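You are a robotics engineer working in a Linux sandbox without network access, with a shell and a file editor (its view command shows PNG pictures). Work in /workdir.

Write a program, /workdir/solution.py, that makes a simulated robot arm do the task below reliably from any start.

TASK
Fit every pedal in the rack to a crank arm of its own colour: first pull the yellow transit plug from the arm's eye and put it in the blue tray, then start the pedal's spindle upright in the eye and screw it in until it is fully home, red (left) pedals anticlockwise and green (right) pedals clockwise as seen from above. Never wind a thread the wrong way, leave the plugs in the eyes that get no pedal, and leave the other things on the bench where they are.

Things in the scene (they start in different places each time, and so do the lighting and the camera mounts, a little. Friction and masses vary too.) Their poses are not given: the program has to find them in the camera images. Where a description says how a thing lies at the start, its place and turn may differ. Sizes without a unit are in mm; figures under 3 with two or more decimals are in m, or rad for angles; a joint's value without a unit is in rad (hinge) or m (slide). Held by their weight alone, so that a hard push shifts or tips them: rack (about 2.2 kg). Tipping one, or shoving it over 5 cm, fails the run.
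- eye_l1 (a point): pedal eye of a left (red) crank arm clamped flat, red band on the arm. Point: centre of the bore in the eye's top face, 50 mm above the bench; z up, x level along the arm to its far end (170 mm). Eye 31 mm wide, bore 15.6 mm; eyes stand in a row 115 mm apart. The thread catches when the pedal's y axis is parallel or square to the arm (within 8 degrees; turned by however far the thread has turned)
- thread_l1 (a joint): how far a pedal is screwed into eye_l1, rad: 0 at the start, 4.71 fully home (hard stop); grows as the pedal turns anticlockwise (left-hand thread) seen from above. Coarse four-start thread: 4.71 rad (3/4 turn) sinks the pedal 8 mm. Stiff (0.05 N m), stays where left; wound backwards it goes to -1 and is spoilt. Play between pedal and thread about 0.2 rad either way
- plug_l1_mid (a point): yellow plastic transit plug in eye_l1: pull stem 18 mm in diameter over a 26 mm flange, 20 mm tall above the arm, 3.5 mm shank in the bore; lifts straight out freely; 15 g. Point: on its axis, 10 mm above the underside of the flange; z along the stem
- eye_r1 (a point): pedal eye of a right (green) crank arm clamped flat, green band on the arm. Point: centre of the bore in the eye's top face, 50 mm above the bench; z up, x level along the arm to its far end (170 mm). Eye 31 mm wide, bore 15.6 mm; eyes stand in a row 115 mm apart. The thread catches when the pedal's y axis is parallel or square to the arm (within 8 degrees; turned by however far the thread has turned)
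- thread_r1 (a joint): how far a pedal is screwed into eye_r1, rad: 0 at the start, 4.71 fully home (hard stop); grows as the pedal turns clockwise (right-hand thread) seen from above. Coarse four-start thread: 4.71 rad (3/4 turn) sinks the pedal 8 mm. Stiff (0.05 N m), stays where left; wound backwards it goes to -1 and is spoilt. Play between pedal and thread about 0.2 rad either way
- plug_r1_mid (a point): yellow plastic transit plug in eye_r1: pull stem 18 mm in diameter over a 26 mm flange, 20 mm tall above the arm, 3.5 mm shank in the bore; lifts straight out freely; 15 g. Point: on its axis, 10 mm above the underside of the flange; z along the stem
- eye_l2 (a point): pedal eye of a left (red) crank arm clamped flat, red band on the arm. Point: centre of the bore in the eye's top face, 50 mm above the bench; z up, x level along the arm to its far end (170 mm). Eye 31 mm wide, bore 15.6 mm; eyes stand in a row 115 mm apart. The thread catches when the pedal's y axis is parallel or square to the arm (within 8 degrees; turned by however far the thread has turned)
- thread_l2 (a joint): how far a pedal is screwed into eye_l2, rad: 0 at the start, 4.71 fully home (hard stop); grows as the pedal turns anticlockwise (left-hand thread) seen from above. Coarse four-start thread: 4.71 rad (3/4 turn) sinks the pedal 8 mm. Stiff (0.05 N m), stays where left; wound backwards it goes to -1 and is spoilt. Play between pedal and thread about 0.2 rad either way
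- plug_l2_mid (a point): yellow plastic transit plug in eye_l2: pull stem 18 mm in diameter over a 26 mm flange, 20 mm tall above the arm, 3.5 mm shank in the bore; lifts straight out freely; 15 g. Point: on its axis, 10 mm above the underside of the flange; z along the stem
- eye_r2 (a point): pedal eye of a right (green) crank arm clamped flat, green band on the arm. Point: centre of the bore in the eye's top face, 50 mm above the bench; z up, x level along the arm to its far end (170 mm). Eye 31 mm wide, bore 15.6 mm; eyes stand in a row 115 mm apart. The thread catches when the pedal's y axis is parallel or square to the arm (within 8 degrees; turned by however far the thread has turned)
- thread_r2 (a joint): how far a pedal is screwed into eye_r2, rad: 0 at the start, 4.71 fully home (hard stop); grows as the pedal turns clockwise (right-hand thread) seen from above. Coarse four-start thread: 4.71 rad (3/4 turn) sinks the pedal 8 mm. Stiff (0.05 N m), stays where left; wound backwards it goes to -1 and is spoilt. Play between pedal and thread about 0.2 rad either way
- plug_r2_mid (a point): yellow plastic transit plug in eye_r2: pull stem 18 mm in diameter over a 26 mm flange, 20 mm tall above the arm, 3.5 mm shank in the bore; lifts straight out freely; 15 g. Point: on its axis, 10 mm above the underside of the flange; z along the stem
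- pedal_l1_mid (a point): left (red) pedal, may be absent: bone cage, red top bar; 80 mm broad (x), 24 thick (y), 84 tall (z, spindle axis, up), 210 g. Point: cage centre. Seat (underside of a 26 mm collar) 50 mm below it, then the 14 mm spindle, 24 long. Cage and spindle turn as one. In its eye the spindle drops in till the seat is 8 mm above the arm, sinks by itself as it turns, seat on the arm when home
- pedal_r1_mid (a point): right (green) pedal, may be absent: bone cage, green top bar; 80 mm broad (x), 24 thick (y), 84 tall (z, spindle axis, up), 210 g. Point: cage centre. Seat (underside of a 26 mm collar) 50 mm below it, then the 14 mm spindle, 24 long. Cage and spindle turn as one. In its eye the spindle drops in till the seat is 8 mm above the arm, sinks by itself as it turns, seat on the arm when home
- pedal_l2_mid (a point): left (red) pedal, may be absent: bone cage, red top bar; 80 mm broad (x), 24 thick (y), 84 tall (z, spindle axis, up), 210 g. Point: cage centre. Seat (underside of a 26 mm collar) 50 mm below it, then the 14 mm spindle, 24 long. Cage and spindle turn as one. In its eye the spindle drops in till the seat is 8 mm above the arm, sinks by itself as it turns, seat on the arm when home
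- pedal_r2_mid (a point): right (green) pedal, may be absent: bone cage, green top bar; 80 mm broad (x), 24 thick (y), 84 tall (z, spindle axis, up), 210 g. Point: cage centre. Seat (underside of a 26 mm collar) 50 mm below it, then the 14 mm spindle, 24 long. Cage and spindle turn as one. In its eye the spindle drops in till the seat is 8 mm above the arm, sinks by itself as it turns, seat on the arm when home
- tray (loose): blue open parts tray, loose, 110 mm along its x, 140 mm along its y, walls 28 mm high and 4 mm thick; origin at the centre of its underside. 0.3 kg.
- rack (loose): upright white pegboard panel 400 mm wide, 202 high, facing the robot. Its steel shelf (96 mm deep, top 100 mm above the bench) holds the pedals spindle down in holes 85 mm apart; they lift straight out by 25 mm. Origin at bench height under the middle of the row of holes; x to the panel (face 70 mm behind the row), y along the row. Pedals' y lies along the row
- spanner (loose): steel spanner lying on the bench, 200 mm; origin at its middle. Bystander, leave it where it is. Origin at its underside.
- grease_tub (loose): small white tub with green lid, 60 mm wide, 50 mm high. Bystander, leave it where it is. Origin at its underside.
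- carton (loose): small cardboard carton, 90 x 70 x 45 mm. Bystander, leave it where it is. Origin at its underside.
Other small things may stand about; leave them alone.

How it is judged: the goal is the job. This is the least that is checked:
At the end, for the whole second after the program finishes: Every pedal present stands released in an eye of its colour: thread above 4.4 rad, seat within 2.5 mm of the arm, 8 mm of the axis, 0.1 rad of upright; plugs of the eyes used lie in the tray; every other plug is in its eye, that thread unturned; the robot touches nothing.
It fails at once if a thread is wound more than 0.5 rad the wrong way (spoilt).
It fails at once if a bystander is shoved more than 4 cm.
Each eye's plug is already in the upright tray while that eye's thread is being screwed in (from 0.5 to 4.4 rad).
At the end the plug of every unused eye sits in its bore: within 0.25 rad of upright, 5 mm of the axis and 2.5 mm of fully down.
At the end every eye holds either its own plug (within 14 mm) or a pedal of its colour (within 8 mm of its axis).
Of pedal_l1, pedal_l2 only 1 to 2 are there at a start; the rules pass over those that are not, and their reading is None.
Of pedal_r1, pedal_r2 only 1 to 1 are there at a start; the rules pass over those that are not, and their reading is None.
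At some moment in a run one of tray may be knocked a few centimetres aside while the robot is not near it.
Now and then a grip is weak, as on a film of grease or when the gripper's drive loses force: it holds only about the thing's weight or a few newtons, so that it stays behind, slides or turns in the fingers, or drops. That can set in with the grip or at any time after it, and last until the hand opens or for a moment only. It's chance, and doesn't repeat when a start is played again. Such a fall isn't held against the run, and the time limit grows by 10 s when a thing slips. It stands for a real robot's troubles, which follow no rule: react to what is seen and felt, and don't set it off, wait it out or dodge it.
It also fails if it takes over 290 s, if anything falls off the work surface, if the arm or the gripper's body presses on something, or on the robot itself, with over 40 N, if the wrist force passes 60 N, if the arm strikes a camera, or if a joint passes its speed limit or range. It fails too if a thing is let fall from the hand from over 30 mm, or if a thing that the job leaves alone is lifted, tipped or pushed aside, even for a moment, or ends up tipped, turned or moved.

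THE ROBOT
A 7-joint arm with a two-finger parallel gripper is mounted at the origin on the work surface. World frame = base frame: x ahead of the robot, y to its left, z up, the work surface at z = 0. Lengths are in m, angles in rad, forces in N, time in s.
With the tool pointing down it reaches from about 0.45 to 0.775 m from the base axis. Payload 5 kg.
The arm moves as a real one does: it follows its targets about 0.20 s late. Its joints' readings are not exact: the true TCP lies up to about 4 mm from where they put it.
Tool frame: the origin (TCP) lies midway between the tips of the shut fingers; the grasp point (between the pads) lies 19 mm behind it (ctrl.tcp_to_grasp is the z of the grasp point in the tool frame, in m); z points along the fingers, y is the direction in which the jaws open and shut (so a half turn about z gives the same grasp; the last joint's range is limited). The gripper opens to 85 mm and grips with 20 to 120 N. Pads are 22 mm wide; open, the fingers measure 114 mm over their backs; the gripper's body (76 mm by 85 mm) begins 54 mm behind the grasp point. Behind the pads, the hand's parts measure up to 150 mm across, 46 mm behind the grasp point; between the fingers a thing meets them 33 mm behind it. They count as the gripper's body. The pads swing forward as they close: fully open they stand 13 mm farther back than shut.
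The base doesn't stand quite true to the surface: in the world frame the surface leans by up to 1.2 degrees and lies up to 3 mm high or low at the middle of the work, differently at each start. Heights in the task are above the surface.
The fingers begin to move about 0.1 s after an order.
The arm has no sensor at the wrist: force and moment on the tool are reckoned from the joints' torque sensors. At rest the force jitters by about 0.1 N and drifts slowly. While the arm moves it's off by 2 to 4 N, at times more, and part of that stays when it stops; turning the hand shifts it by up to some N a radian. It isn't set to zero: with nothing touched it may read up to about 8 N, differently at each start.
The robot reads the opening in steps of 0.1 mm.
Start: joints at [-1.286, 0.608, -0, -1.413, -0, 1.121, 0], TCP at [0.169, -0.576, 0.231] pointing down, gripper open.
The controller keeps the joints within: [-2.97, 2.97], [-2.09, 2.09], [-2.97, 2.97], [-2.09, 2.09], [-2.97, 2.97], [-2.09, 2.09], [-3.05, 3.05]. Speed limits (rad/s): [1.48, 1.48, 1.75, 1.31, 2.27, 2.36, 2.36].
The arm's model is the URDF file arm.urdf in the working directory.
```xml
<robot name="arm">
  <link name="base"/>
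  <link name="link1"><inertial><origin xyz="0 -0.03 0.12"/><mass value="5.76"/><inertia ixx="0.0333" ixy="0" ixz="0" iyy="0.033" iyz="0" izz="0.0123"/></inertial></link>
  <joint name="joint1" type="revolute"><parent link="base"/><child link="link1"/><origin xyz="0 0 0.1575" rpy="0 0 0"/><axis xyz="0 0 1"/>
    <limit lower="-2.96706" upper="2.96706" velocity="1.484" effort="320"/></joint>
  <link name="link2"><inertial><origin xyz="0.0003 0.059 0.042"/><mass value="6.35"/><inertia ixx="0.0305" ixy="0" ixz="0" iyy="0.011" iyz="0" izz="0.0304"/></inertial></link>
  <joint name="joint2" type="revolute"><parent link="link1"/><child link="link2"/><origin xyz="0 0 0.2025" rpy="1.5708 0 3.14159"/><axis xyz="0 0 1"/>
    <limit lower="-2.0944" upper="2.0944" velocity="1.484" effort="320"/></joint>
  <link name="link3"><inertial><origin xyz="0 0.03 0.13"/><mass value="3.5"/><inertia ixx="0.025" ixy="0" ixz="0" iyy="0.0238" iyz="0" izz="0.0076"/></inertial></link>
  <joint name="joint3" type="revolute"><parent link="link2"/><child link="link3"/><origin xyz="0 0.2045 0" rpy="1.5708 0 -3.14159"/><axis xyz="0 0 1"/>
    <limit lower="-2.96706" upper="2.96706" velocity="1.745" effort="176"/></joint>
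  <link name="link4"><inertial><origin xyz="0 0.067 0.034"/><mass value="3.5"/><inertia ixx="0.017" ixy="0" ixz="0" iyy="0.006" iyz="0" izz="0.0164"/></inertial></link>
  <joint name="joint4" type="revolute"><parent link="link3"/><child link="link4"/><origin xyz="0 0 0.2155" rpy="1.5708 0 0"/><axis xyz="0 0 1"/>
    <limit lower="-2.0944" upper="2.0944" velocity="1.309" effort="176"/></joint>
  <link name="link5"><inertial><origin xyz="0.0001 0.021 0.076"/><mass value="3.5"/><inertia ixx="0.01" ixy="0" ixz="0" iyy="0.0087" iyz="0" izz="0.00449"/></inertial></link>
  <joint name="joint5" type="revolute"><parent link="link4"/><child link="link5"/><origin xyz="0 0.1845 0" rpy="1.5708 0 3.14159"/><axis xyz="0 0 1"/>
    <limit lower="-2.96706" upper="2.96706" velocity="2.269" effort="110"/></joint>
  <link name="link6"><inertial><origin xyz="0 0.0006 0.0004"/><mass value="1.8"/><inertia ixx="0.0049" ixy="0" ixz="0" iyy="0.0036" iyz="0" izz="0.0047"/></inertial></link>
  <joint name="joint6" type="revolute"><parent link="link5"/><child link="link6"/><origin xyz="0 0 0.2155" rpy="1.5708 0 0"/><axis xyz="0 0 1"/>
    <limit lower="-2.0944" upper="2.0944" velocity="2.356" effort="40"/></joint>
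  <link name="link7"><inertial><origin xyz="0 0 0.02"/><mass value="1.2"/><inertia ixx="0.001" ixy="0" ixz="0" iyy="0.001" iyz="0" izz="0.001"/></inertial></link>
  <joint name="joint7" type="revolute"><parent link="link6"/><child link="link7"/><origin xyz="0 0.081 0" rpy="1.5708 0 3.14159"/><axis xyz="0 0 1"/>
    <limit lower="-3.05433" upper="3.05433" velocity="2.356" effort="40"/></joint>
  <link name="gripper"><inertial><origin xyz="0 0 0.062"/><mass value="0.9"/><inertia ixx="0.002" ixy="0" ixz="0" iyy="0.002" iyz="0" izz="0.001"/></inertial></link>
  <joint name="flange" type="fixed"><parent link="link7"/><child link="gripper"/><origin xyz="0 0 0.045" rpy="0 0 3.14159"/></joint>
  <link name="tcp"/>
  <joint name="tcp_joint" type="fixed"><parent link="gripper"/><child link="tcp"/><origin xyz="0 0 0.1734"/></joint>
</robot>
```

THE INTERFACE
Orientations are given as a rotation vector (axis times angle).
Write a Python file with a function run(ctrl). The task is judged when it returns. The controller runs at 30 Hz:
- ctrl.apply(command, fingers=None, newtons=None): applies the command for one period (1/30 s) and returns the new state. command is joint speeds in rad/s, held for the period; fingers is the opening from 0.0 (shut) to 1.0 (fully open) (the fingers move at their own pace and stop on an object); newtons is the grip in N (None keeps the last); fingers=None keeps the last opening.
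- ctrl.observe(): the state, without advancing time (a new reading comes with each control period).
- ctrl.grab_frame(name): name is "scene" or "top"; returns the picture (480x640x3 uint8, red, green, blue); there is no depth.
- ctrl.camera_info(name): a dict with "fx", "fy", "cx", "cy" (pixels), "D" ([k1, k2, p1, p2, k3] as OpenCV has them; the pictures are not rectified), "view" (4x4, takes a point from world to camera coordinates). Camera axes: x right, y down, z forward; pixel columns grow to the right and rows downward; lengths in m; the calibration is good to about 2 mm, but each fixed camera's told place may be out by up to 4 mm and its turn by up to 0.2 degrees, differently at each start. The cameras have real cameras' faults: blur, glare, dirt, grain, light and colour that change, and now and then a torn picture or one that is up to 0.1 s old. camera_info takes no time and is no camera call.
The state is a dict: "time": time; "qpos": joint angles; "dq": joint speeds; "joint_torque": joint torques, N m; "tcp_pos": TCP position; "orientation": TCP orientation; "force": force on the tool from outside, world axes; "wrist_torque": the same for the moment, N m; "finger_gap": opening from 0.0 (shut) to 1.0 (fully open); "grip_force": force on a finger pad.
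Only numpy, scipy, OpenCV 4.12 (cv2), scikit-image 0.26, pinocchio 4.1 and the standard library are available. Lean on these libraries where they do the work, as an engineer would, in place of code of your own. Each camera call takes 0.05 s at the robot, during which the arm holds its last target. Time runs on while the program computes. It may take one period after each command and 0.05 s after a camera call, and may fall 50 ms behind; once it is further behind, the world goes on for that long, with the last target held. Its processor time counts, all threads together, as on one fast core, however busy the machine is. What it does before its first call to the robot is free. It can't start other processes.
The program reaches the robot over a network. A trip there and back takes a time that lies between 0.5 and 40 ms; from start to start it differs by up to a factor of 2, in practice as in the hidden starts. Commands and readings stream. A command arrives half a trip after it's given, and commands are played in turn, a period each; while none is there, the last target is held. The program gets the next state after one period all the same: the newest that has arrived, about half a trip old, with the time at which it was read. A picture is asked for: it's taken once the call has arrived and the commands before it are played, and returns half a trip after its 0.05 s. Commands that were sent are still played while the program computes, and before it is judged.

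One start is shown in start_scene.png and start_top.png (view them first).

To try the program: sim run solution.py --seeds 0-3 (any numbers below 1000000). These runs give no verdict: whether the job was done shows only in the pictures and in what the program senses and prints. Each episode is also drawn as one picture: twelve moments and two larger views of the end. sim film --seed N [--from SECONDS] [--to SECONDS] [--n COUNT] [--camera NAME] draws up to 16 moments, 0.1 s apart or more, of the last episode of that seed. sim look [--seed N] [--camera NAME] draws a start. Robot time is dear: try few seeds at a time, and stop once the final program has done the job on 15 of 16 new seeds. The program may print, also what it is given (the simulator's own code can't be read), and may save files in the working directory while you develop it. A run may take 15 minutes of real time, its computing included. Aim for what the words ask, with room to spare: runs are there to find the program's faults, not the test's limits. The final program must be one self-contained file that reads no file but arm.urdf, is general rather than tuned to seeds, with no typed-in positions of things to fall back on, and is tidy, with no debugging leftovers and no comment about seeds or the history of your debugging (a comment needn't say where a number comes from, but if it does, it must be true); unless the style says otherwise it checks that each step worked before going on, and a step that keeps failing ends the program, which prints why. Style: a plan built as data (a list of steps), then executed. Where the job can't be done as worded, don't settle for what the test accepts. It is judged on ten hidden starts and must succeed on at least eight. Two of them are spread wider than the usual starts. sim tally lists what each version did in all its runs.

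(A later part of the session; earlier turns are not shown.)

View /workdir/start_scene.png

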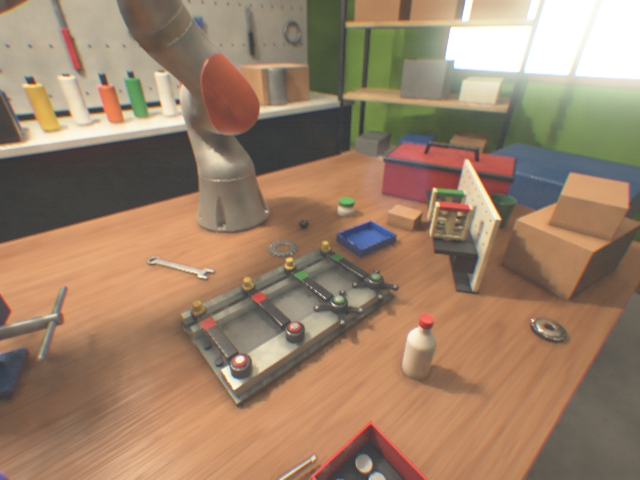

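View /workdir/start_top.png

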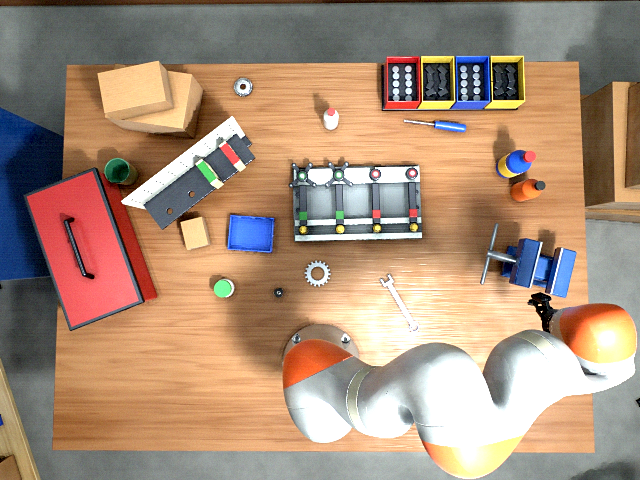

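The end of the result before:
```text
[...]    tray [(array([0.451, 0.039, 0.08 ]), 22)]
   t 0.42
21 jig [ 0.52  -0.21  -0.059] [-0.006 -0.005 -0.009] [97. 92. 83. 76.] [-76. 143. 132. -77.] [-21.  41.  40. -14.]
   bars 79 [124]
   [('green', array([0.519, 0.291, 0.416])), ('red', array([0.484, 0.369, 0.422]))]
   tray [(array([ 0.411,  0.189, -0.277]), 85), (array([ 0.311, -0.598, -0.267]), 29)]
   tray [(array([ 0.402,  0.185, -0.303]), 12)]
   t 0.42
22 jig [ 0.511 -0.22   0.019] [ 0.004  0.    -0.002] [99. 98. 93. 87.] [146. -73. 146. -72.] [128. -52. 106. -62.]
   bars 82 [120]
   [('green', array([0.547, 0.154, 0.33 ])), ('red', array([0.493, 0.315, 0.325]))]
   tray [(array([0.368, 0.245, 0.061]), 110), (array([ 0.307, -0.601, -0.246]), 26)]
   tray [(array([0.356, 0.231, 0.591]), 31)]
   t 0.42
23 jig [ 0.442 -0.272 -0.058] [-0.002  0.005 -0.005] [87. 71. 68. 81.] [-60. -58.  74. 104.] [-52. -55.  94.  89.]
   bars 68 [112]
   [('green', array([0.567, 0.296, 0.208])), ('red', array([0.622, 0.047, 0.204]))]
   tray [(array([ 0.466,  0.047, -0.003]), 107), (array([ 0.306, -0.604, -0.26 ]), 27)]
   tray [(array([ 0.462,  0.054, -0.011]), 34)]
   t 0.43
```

```bash
cd /workdir; cat > dev/arm0.py <<'E'
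class Arm:
    def __init__(self, ctrl):
        self.ctrl = ctrl
        self.model = pin.buildModelFromUrdf("arm.urdf")
        self.data = self.model.createData()
        self.tcp = self.model.getFrameId("tcp")
        self.state = ctrl.observe()
        self.q = np.array(self.state["qpos"])
        self.pos = np.array(self.state["tcp_pos"])
        self.yaw = self.q[0] - self.q[6]
        self.axis = UP
        self.log=[]; self.tag=''
    def solve(self, pos, yaw, q):
        y = np.cross(heading(yaw), self.axis); y /= np.linalg.norm(y)
        R = np.column_stack([np.cross(y, -self.axis), y, -self.axis])
        q = q.copy(); free=[0,1,3,4,5,6]
        for _ in range(20):
            J = pin.computeFrameJacobian(self.model, self.data, q, self.tcp, pin.LOCAL_WORLD_ALIGNED)
            now = pin.updateFramePlacement(self.model, self.data, self.tcp)
            err = np.r_[pos - now.translation, pin.log3(R @ now.rotation.T)]
            if np.abs(err).max() < 1e-6: break
            q[free] += np.linalg.solve(J[:, free], err)
        return q
    def tick(self, pos=None, yaw=None, **g):
        if pos is not None: self.pos=np.array(pos)
        if yaw is not None: self.yaw=yaw
        q=self.solve(self.pos,self.yaw,self.q)
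        s=self.state=self.ctrl.apply((q-self.q)/DT,**g); self.q=q
        self.log.append((self.tag,self.pos.copy(),self.yaw,q,s))
    def wait(self,t,**g):
        for _ in range(round(t/DT)): self.tick(**g)
    def move(self,pos,yaw=None,v=.25):
        p0,y0=self.pos.copy(),self.yaw; yaw=y0 if yaw is None else yaw
        T=max(.3,1.6*np.linalg.norm(pos-p0)/v,1.6*abs(yaw-y0)/1.2)
        n=int(T/DT)+1
        for i in range(1,n+1):
            s=.5-.5*np.cos(np.pi*i/n); self.tick(p0+s*(pos-p0),y0+s*(yaw-y0))
    def touch(self,d,dist,v=.006,thr=5):
        p0=self.pos.copy();F=[]
        for i in range(int(dist/v/DT)):
            self.tick(p0+d*v*DT*(i+1));F.append(-self.state['force']@d)
            if i>14 and F[-1]-np.median(F[max(8,i-20):i-3])>thr or abs(F[-1]-F[0])>18:
                p=self.state['tcp_pos'].copy();self.wait(.5);print(self.tag,'hit',p,self.state['tcp_pos'],self.pos,np.round(F[-8:],1),-self.state['force']@d);self.move(p-d*.004);return p
        print(self.tag,'miss')
E
cat > dev/e1.py <<'E'
import pickle
def run(ctrl):
    np.set_printoptions(precision=4,suppress=True,linewidth=150)
    T=View.take(ctrl,'top',6);B=Bench();j=fit_jig(T,B);E=eye_poses(j);a=Arm(ctrl)
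    x,y=heading(j[2]),across(j[2])
    try:
        e=B.above(E[0],.05)
        a.tick(fingers=0,newtons=40)
        for k,(i,off) in enumerate([(0,.075),(3,.075),(3,.125)]):
            e=B.above(E[i],.05);p=e+off*x
            a.tag='mv';a.move(p+UP*.06,j[2]);a.move(p+UP*.016);a.wait(.3);a.tag='z%d'%k
            h=a.touch(-UP,.04,v=[.006,.012,.02][k]);a.tag='mv';a.move(p+UP*.06)
            if k==1: z=h[2]
        e[2]=z;print('eye',e)
        for nm,d,r in (('y+',y,.0155+.008),('x+',x,.0155+.011),('y-',-y,.0155+.008)):
            p=e-d*(r+.012);a.tag='mv';a.move(p+UP*.04);a.move(p+UP*.006);a.tag='dn'+nm;a.touch(-UP,.012);a.wait(.3)
            a.tag=nm;a.touch(d,.03);a.tag='mv';a.move(p+UP*.04)
    finally: pickle.dump(a.log,open('data/log.pkl','wb'))
E
cat dev/head.py dev/vis.py dev/arm0.py dev/e1.py > dev/x.py; sim run dev/x.py --seeds 3
cat > dev/pl.py <<'E'
import pickle,numpy as np,cv2,sys
def plot(rows,t,tags,fn,W=1800,H=260):
    out=[]
    for name,Y in rows:
        Y=np.array(Y).reshape(len(t),-1);im=np.full((H,W,3),255,'uint8');lo,hi=Y.min(),Y.max()+1e-9
        X=((t-t[0])/(t[-1]-t[0])*(W-60)+55).astype(int)
        for v in np.linspace(lo,hi,6):
            yy=int(H-10-(v-lo)/(hi-lo)*(H-30));cv2.line(im,(50,yy),(W,yy),(225,225,225));cv2.putText(im,'%.2f'%v,(0,yy),0,.4,(0,0,0))
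        n=0
        for i in range(len(t)):
            if i==0 or tags[i]!=tags[i-1]: n+=1;cv2.line(im,(X[i],0),(X[i],H),(200,200,200));cv2.putText(im,'%s %.1f'%(tags[i],t[i]),(X[i],12+12*(n%3)),0,.4,(0,0,0))
        for k in range(Y.shape[1]):
            cv2.polylines(im,[np.c_[X,H-10-(Y[:,k]-lo)/(hi-lo)*(H-30)].astype('int32')],False,[(0,0,255),(0,160,0),(255,0,0),(0,0,0)][k%4])
        cv2.putText(im,name,(60,H-15),0,.6,(0,0,0));out.append(im)
    cv2.imwrite(fn,np.vstack(out))
if __name__=='__main__':
    L=pickle.load(open(sys.argv[3] if len(sys.argv)>3 else 'data/log.pkl','rb'));t0,t1=float(sys.argv[1]),float(sys.argv[2])
    L=[l for l in L if t0<=l[4]['time']<=t1];t=np.array([l[4]['time'] for l in L]);g=lambda k:np.array([l[4][k] for l in L])
    P=g('tcp_pos');C=np.array([l[1] for l in L])
    plot([('force',g('force')),('torque',g('wrist_torque')),('cmd-act mm',np.clip((C-P)*1e3,-4,4)),('pos',(P-P[0])*1e3),('gap mm, grip',np.c_[g('finger_gap')*85,g('grip_force')])],t,[l[0] for l in L],'dev/a.png')
E
python3 dev/pl.py 0 100
```

View /workdir/dev/a.png

```text
seed 3: stopped at 13.68 s: the force at the wrist passed 60 N (13.68 s, 0.13 s of it while the program computed)
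  peaks (forces smoothed over 0.04 s; joint_speed as a share of its limit): {'wrist_N': 61.14, 'joint_speed': 0.3}
  printed:
    z0 hit [ 0.527  -0.398   0.0444] [ 0.5271 -0.398   0.0442] [ 0.527  -0.398   0.0432] [ 3.   2.8  2.7  2.3  2.2  2.3  3.3 11.1] 34.58600199436543
seed 3 drawn, picture: /workdir/pics/film_27_3.png
1 run
```

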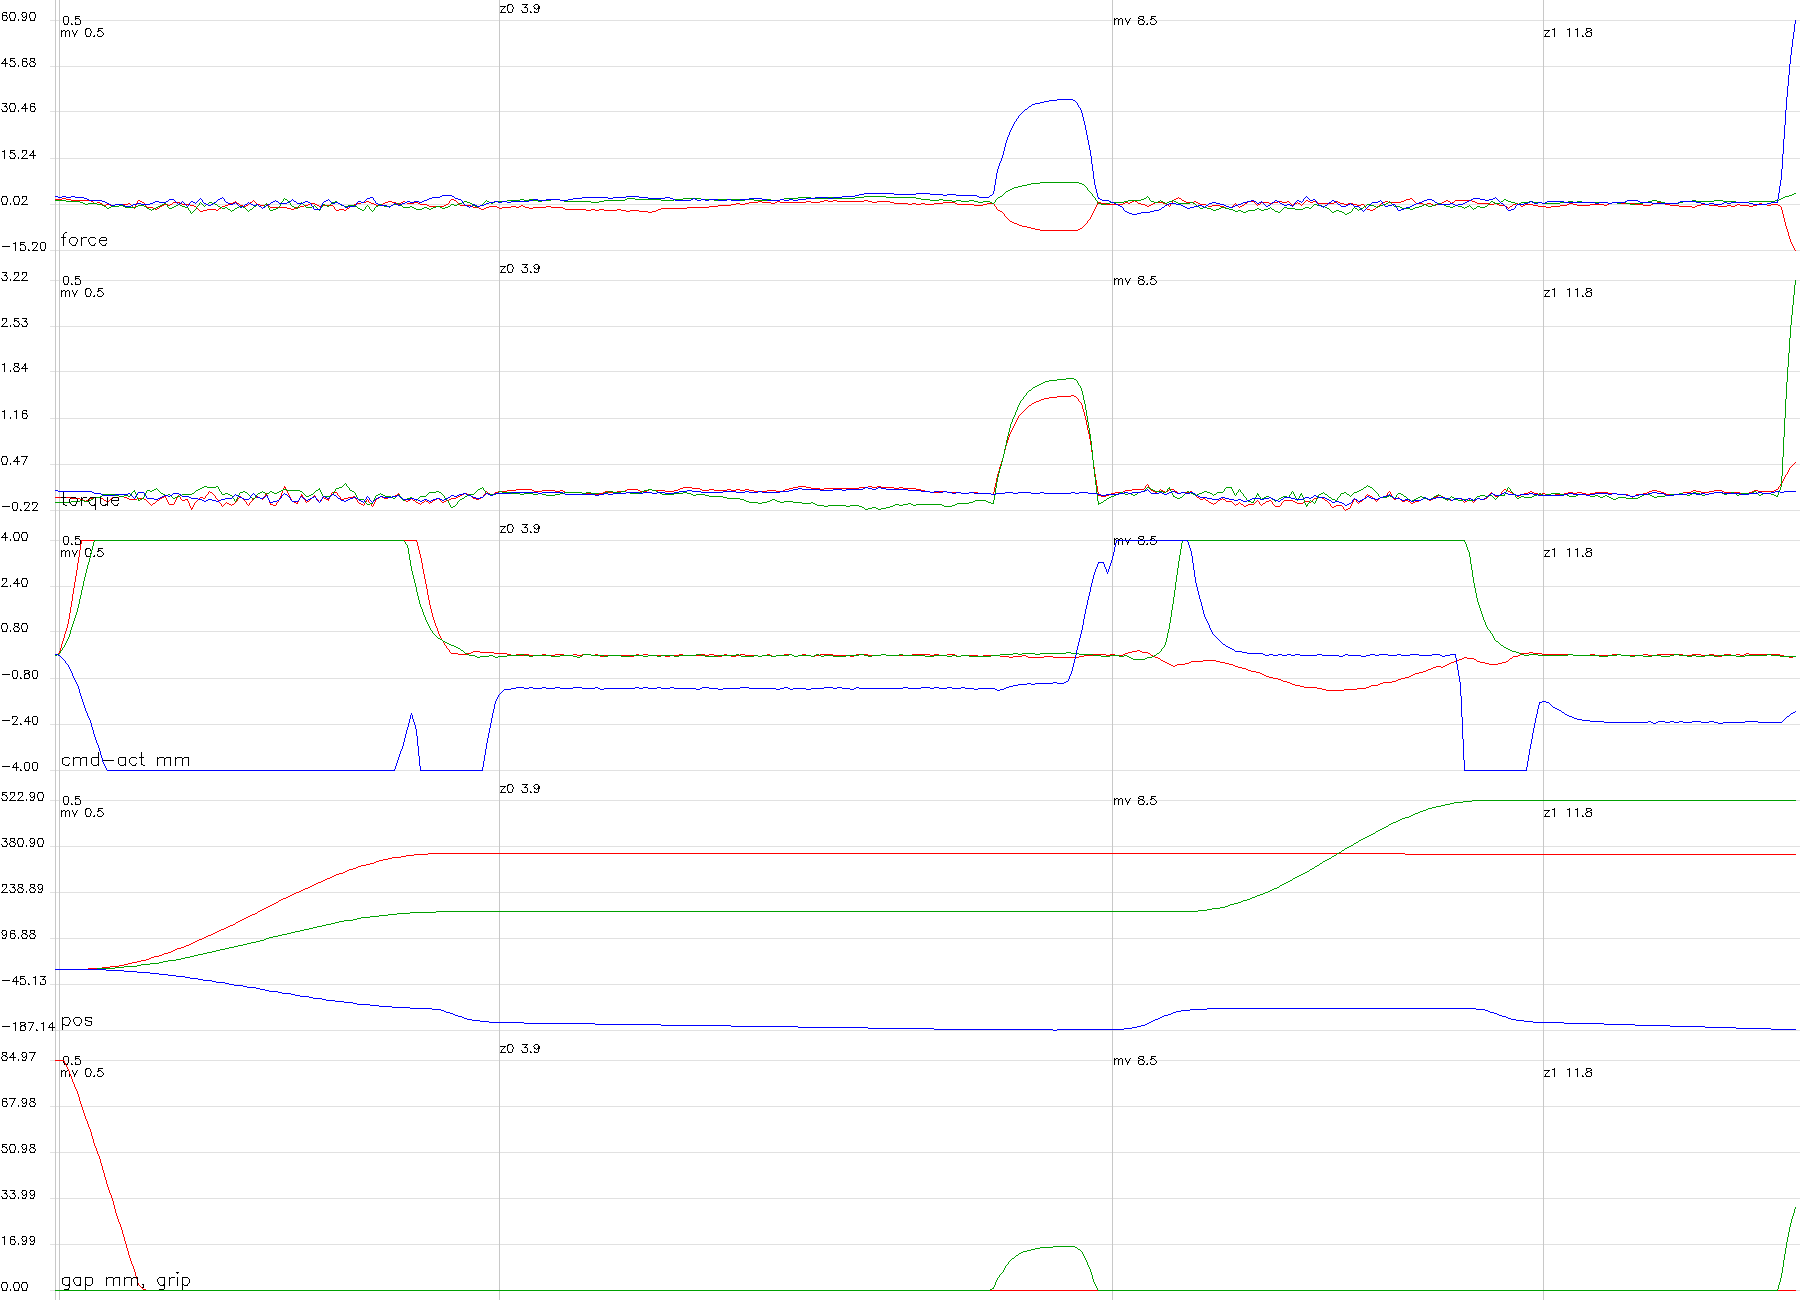

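```bash
cd /workdir; python3 - <<'E'
s=open('dev/arm0.py').read()
s=s[:s.index('    def touch')]+'''    def touch(self,d,dist,v=.006,thr=3):
        p0=self.pos.copy();F=[];G=[]
        for i in range(int(dist/v/DT)):
            self.tick(p0+d*v*DT*(i+1));F.append(-self.state['force']@d);G.append(self.state['grip_force'])
            if i>10 and F[-1]-np.median(F[max(5,i-14):i-3])>thr or abs(F[-1]-F[0])>12:
                p=self.state['tcp_pos'].copy();self.tick(self.pos-d*((self.pos-p)@d+.001));self.wait(.3);print(self.tag,'hit',p,np.round(F[-8:],1),np.round(G[-5:],1));return p
        print(self.tag,'miss')
'''
open('dev/arm0.py','w').write(s)
E
cat > dev/e1.py <<'E'
import pickle
def run(ctrl):
    np.set_printoptions(precision=4,suppress=True,linewidth=150)
    T=View.take(ctrl,'top',6);B=Bench();j=fit_jig(T,B);E=eye_poses(j);a=Arm(ctrl)
    x,y=heading(j[2]),across(j[2]);print(E)
    try:
        a.tick(fingers=0,newtons=40)
        for k,(i,off) in enumerate([(3,.125),(3,.045)]):
            e=B.above(E[i],.05);p=e+off*x
            a.tag='mv';a.move(p+UP*.06,j[2]);a.move(p+UP*.008);a.wait(.3);a.tag='z%d'%k
            h=a.touch(-UP,.04,v=[.006,.009][k]);a.tag='mv';a.move(p+UP*.06)
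            z=h[2]
        e[2]=z;print('eye',e)
        for nm,d,r in (('y+',y,.0155+.008),('x+',x,.0155+.011),('y-',-y,.0155+.008)):
            p=e-d*(r+.010);a.tag='mv';a.move(p+UP*.04);a.move(p+UP*.004);a.wait(.2);a.tag='dn'+nm;a.touch(-UP,.011);a.wait(.2)
            a.tag=nm;h=a.touch(d,.03);print((h-e)@d);a.tag='mv';a.move(a.pos-d*.004);a.move(p+UP*.04)
        # straddle
        a.wait(.6,fingers=.05/.085);p=e+.075*x;a.move(p+UP*.04);a.move(p-UP*.012);a.wait(.2);print(a.state['finger_gap']*85)
        for nm,d in (('s+',y),('s-',-y)):
            a.tag=nm;h=a.touch(d,.03);print((h-e)@y);a.move(p-UP*.012)
        a.move(p+UP*.06)
    finally: pickle.dump(a.log,open('data/log.pkl','wb'))
E
cat dev/head.py dev/vis.py dev/arm0.py dev/e1.py > dev/x.py; sim run dev/x.py --seeds 3; python3 dev/pl.py 0 100
```

View /workdir/dev/a.png

```text
seed 3: ran (37.5 s, 0.12 s of it while the program computed)
  peaks (forces smoothed over 0.04 s; joint_speed as a share of its limit): {'wrist_N': 34.39, 'joint_speed': 0.48}
  printed:
    [[ 0.452  -0.3987  0.0095]
     [ 0.4509 -0.2837  0.0095]
     [ 0.4498 -0.1687  0.0095]
     [ 0.4487 -0.0537  0.0095]]
    z0 hit [ 0.5737 -0.0525  0.0474] [3.2 3.3 3.  3.2 2.8 3.  2.9 7. ] [0.  0.  0.  0.  2.3]
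    z1 hit [ 0.4937 -0.0533  0.0457] [ 1.6  1.5  1.3  1.2  1.3  1.6  1.8 18.4] [0.  0.  0.  0.  8.4]
    eye [ 0.4487 -0.0537  0.0457]
    dny+ miss
    y+ hit [ 0.449  -0.0761  0.0387] [1.8 2.  1.9 1.8 1.8 1.5 3.4 5.6] [0.  0.  0.  0.8 1.7]
    -0.02240069268731983
    dnx+ miss
    x+ hit [ 0.4218 -0.054   0.0387] [0.7 0.7 0.6 0.5 0.2 0.5 2.7 4.6] [0.  0.  0.  1.2 1.9]
    -0.026901348793231153
    dny- miss
    y- hit [ 0.4484 -0.0223  0.0387] [2.4 2.2 2.2 1.9 1.9 2.1 4.7 6.4] [0.  0.  0.2 1.1 2. ]
    -0.03138414238015692
    49.95790398126464
    s+ hit [ 0.5236 -0.0347  0.0337] [1.6 1.9 1.8 1.8 1.7 1.5 4.4 6.7] [0.  0.  0.  1.5 2.4]
    0.018249056830919666
    s- hit [ 0.5238 -0.0612  0.0337] [3.2 2.8 2.8 2.7 2.6 2.5 5.  7.2] [0.  0.  0.  1.4 2.3]
    -0.008259333792954043
seed 3 drawn, picture: /workdir/pics/film_28_3.png
1 run
```

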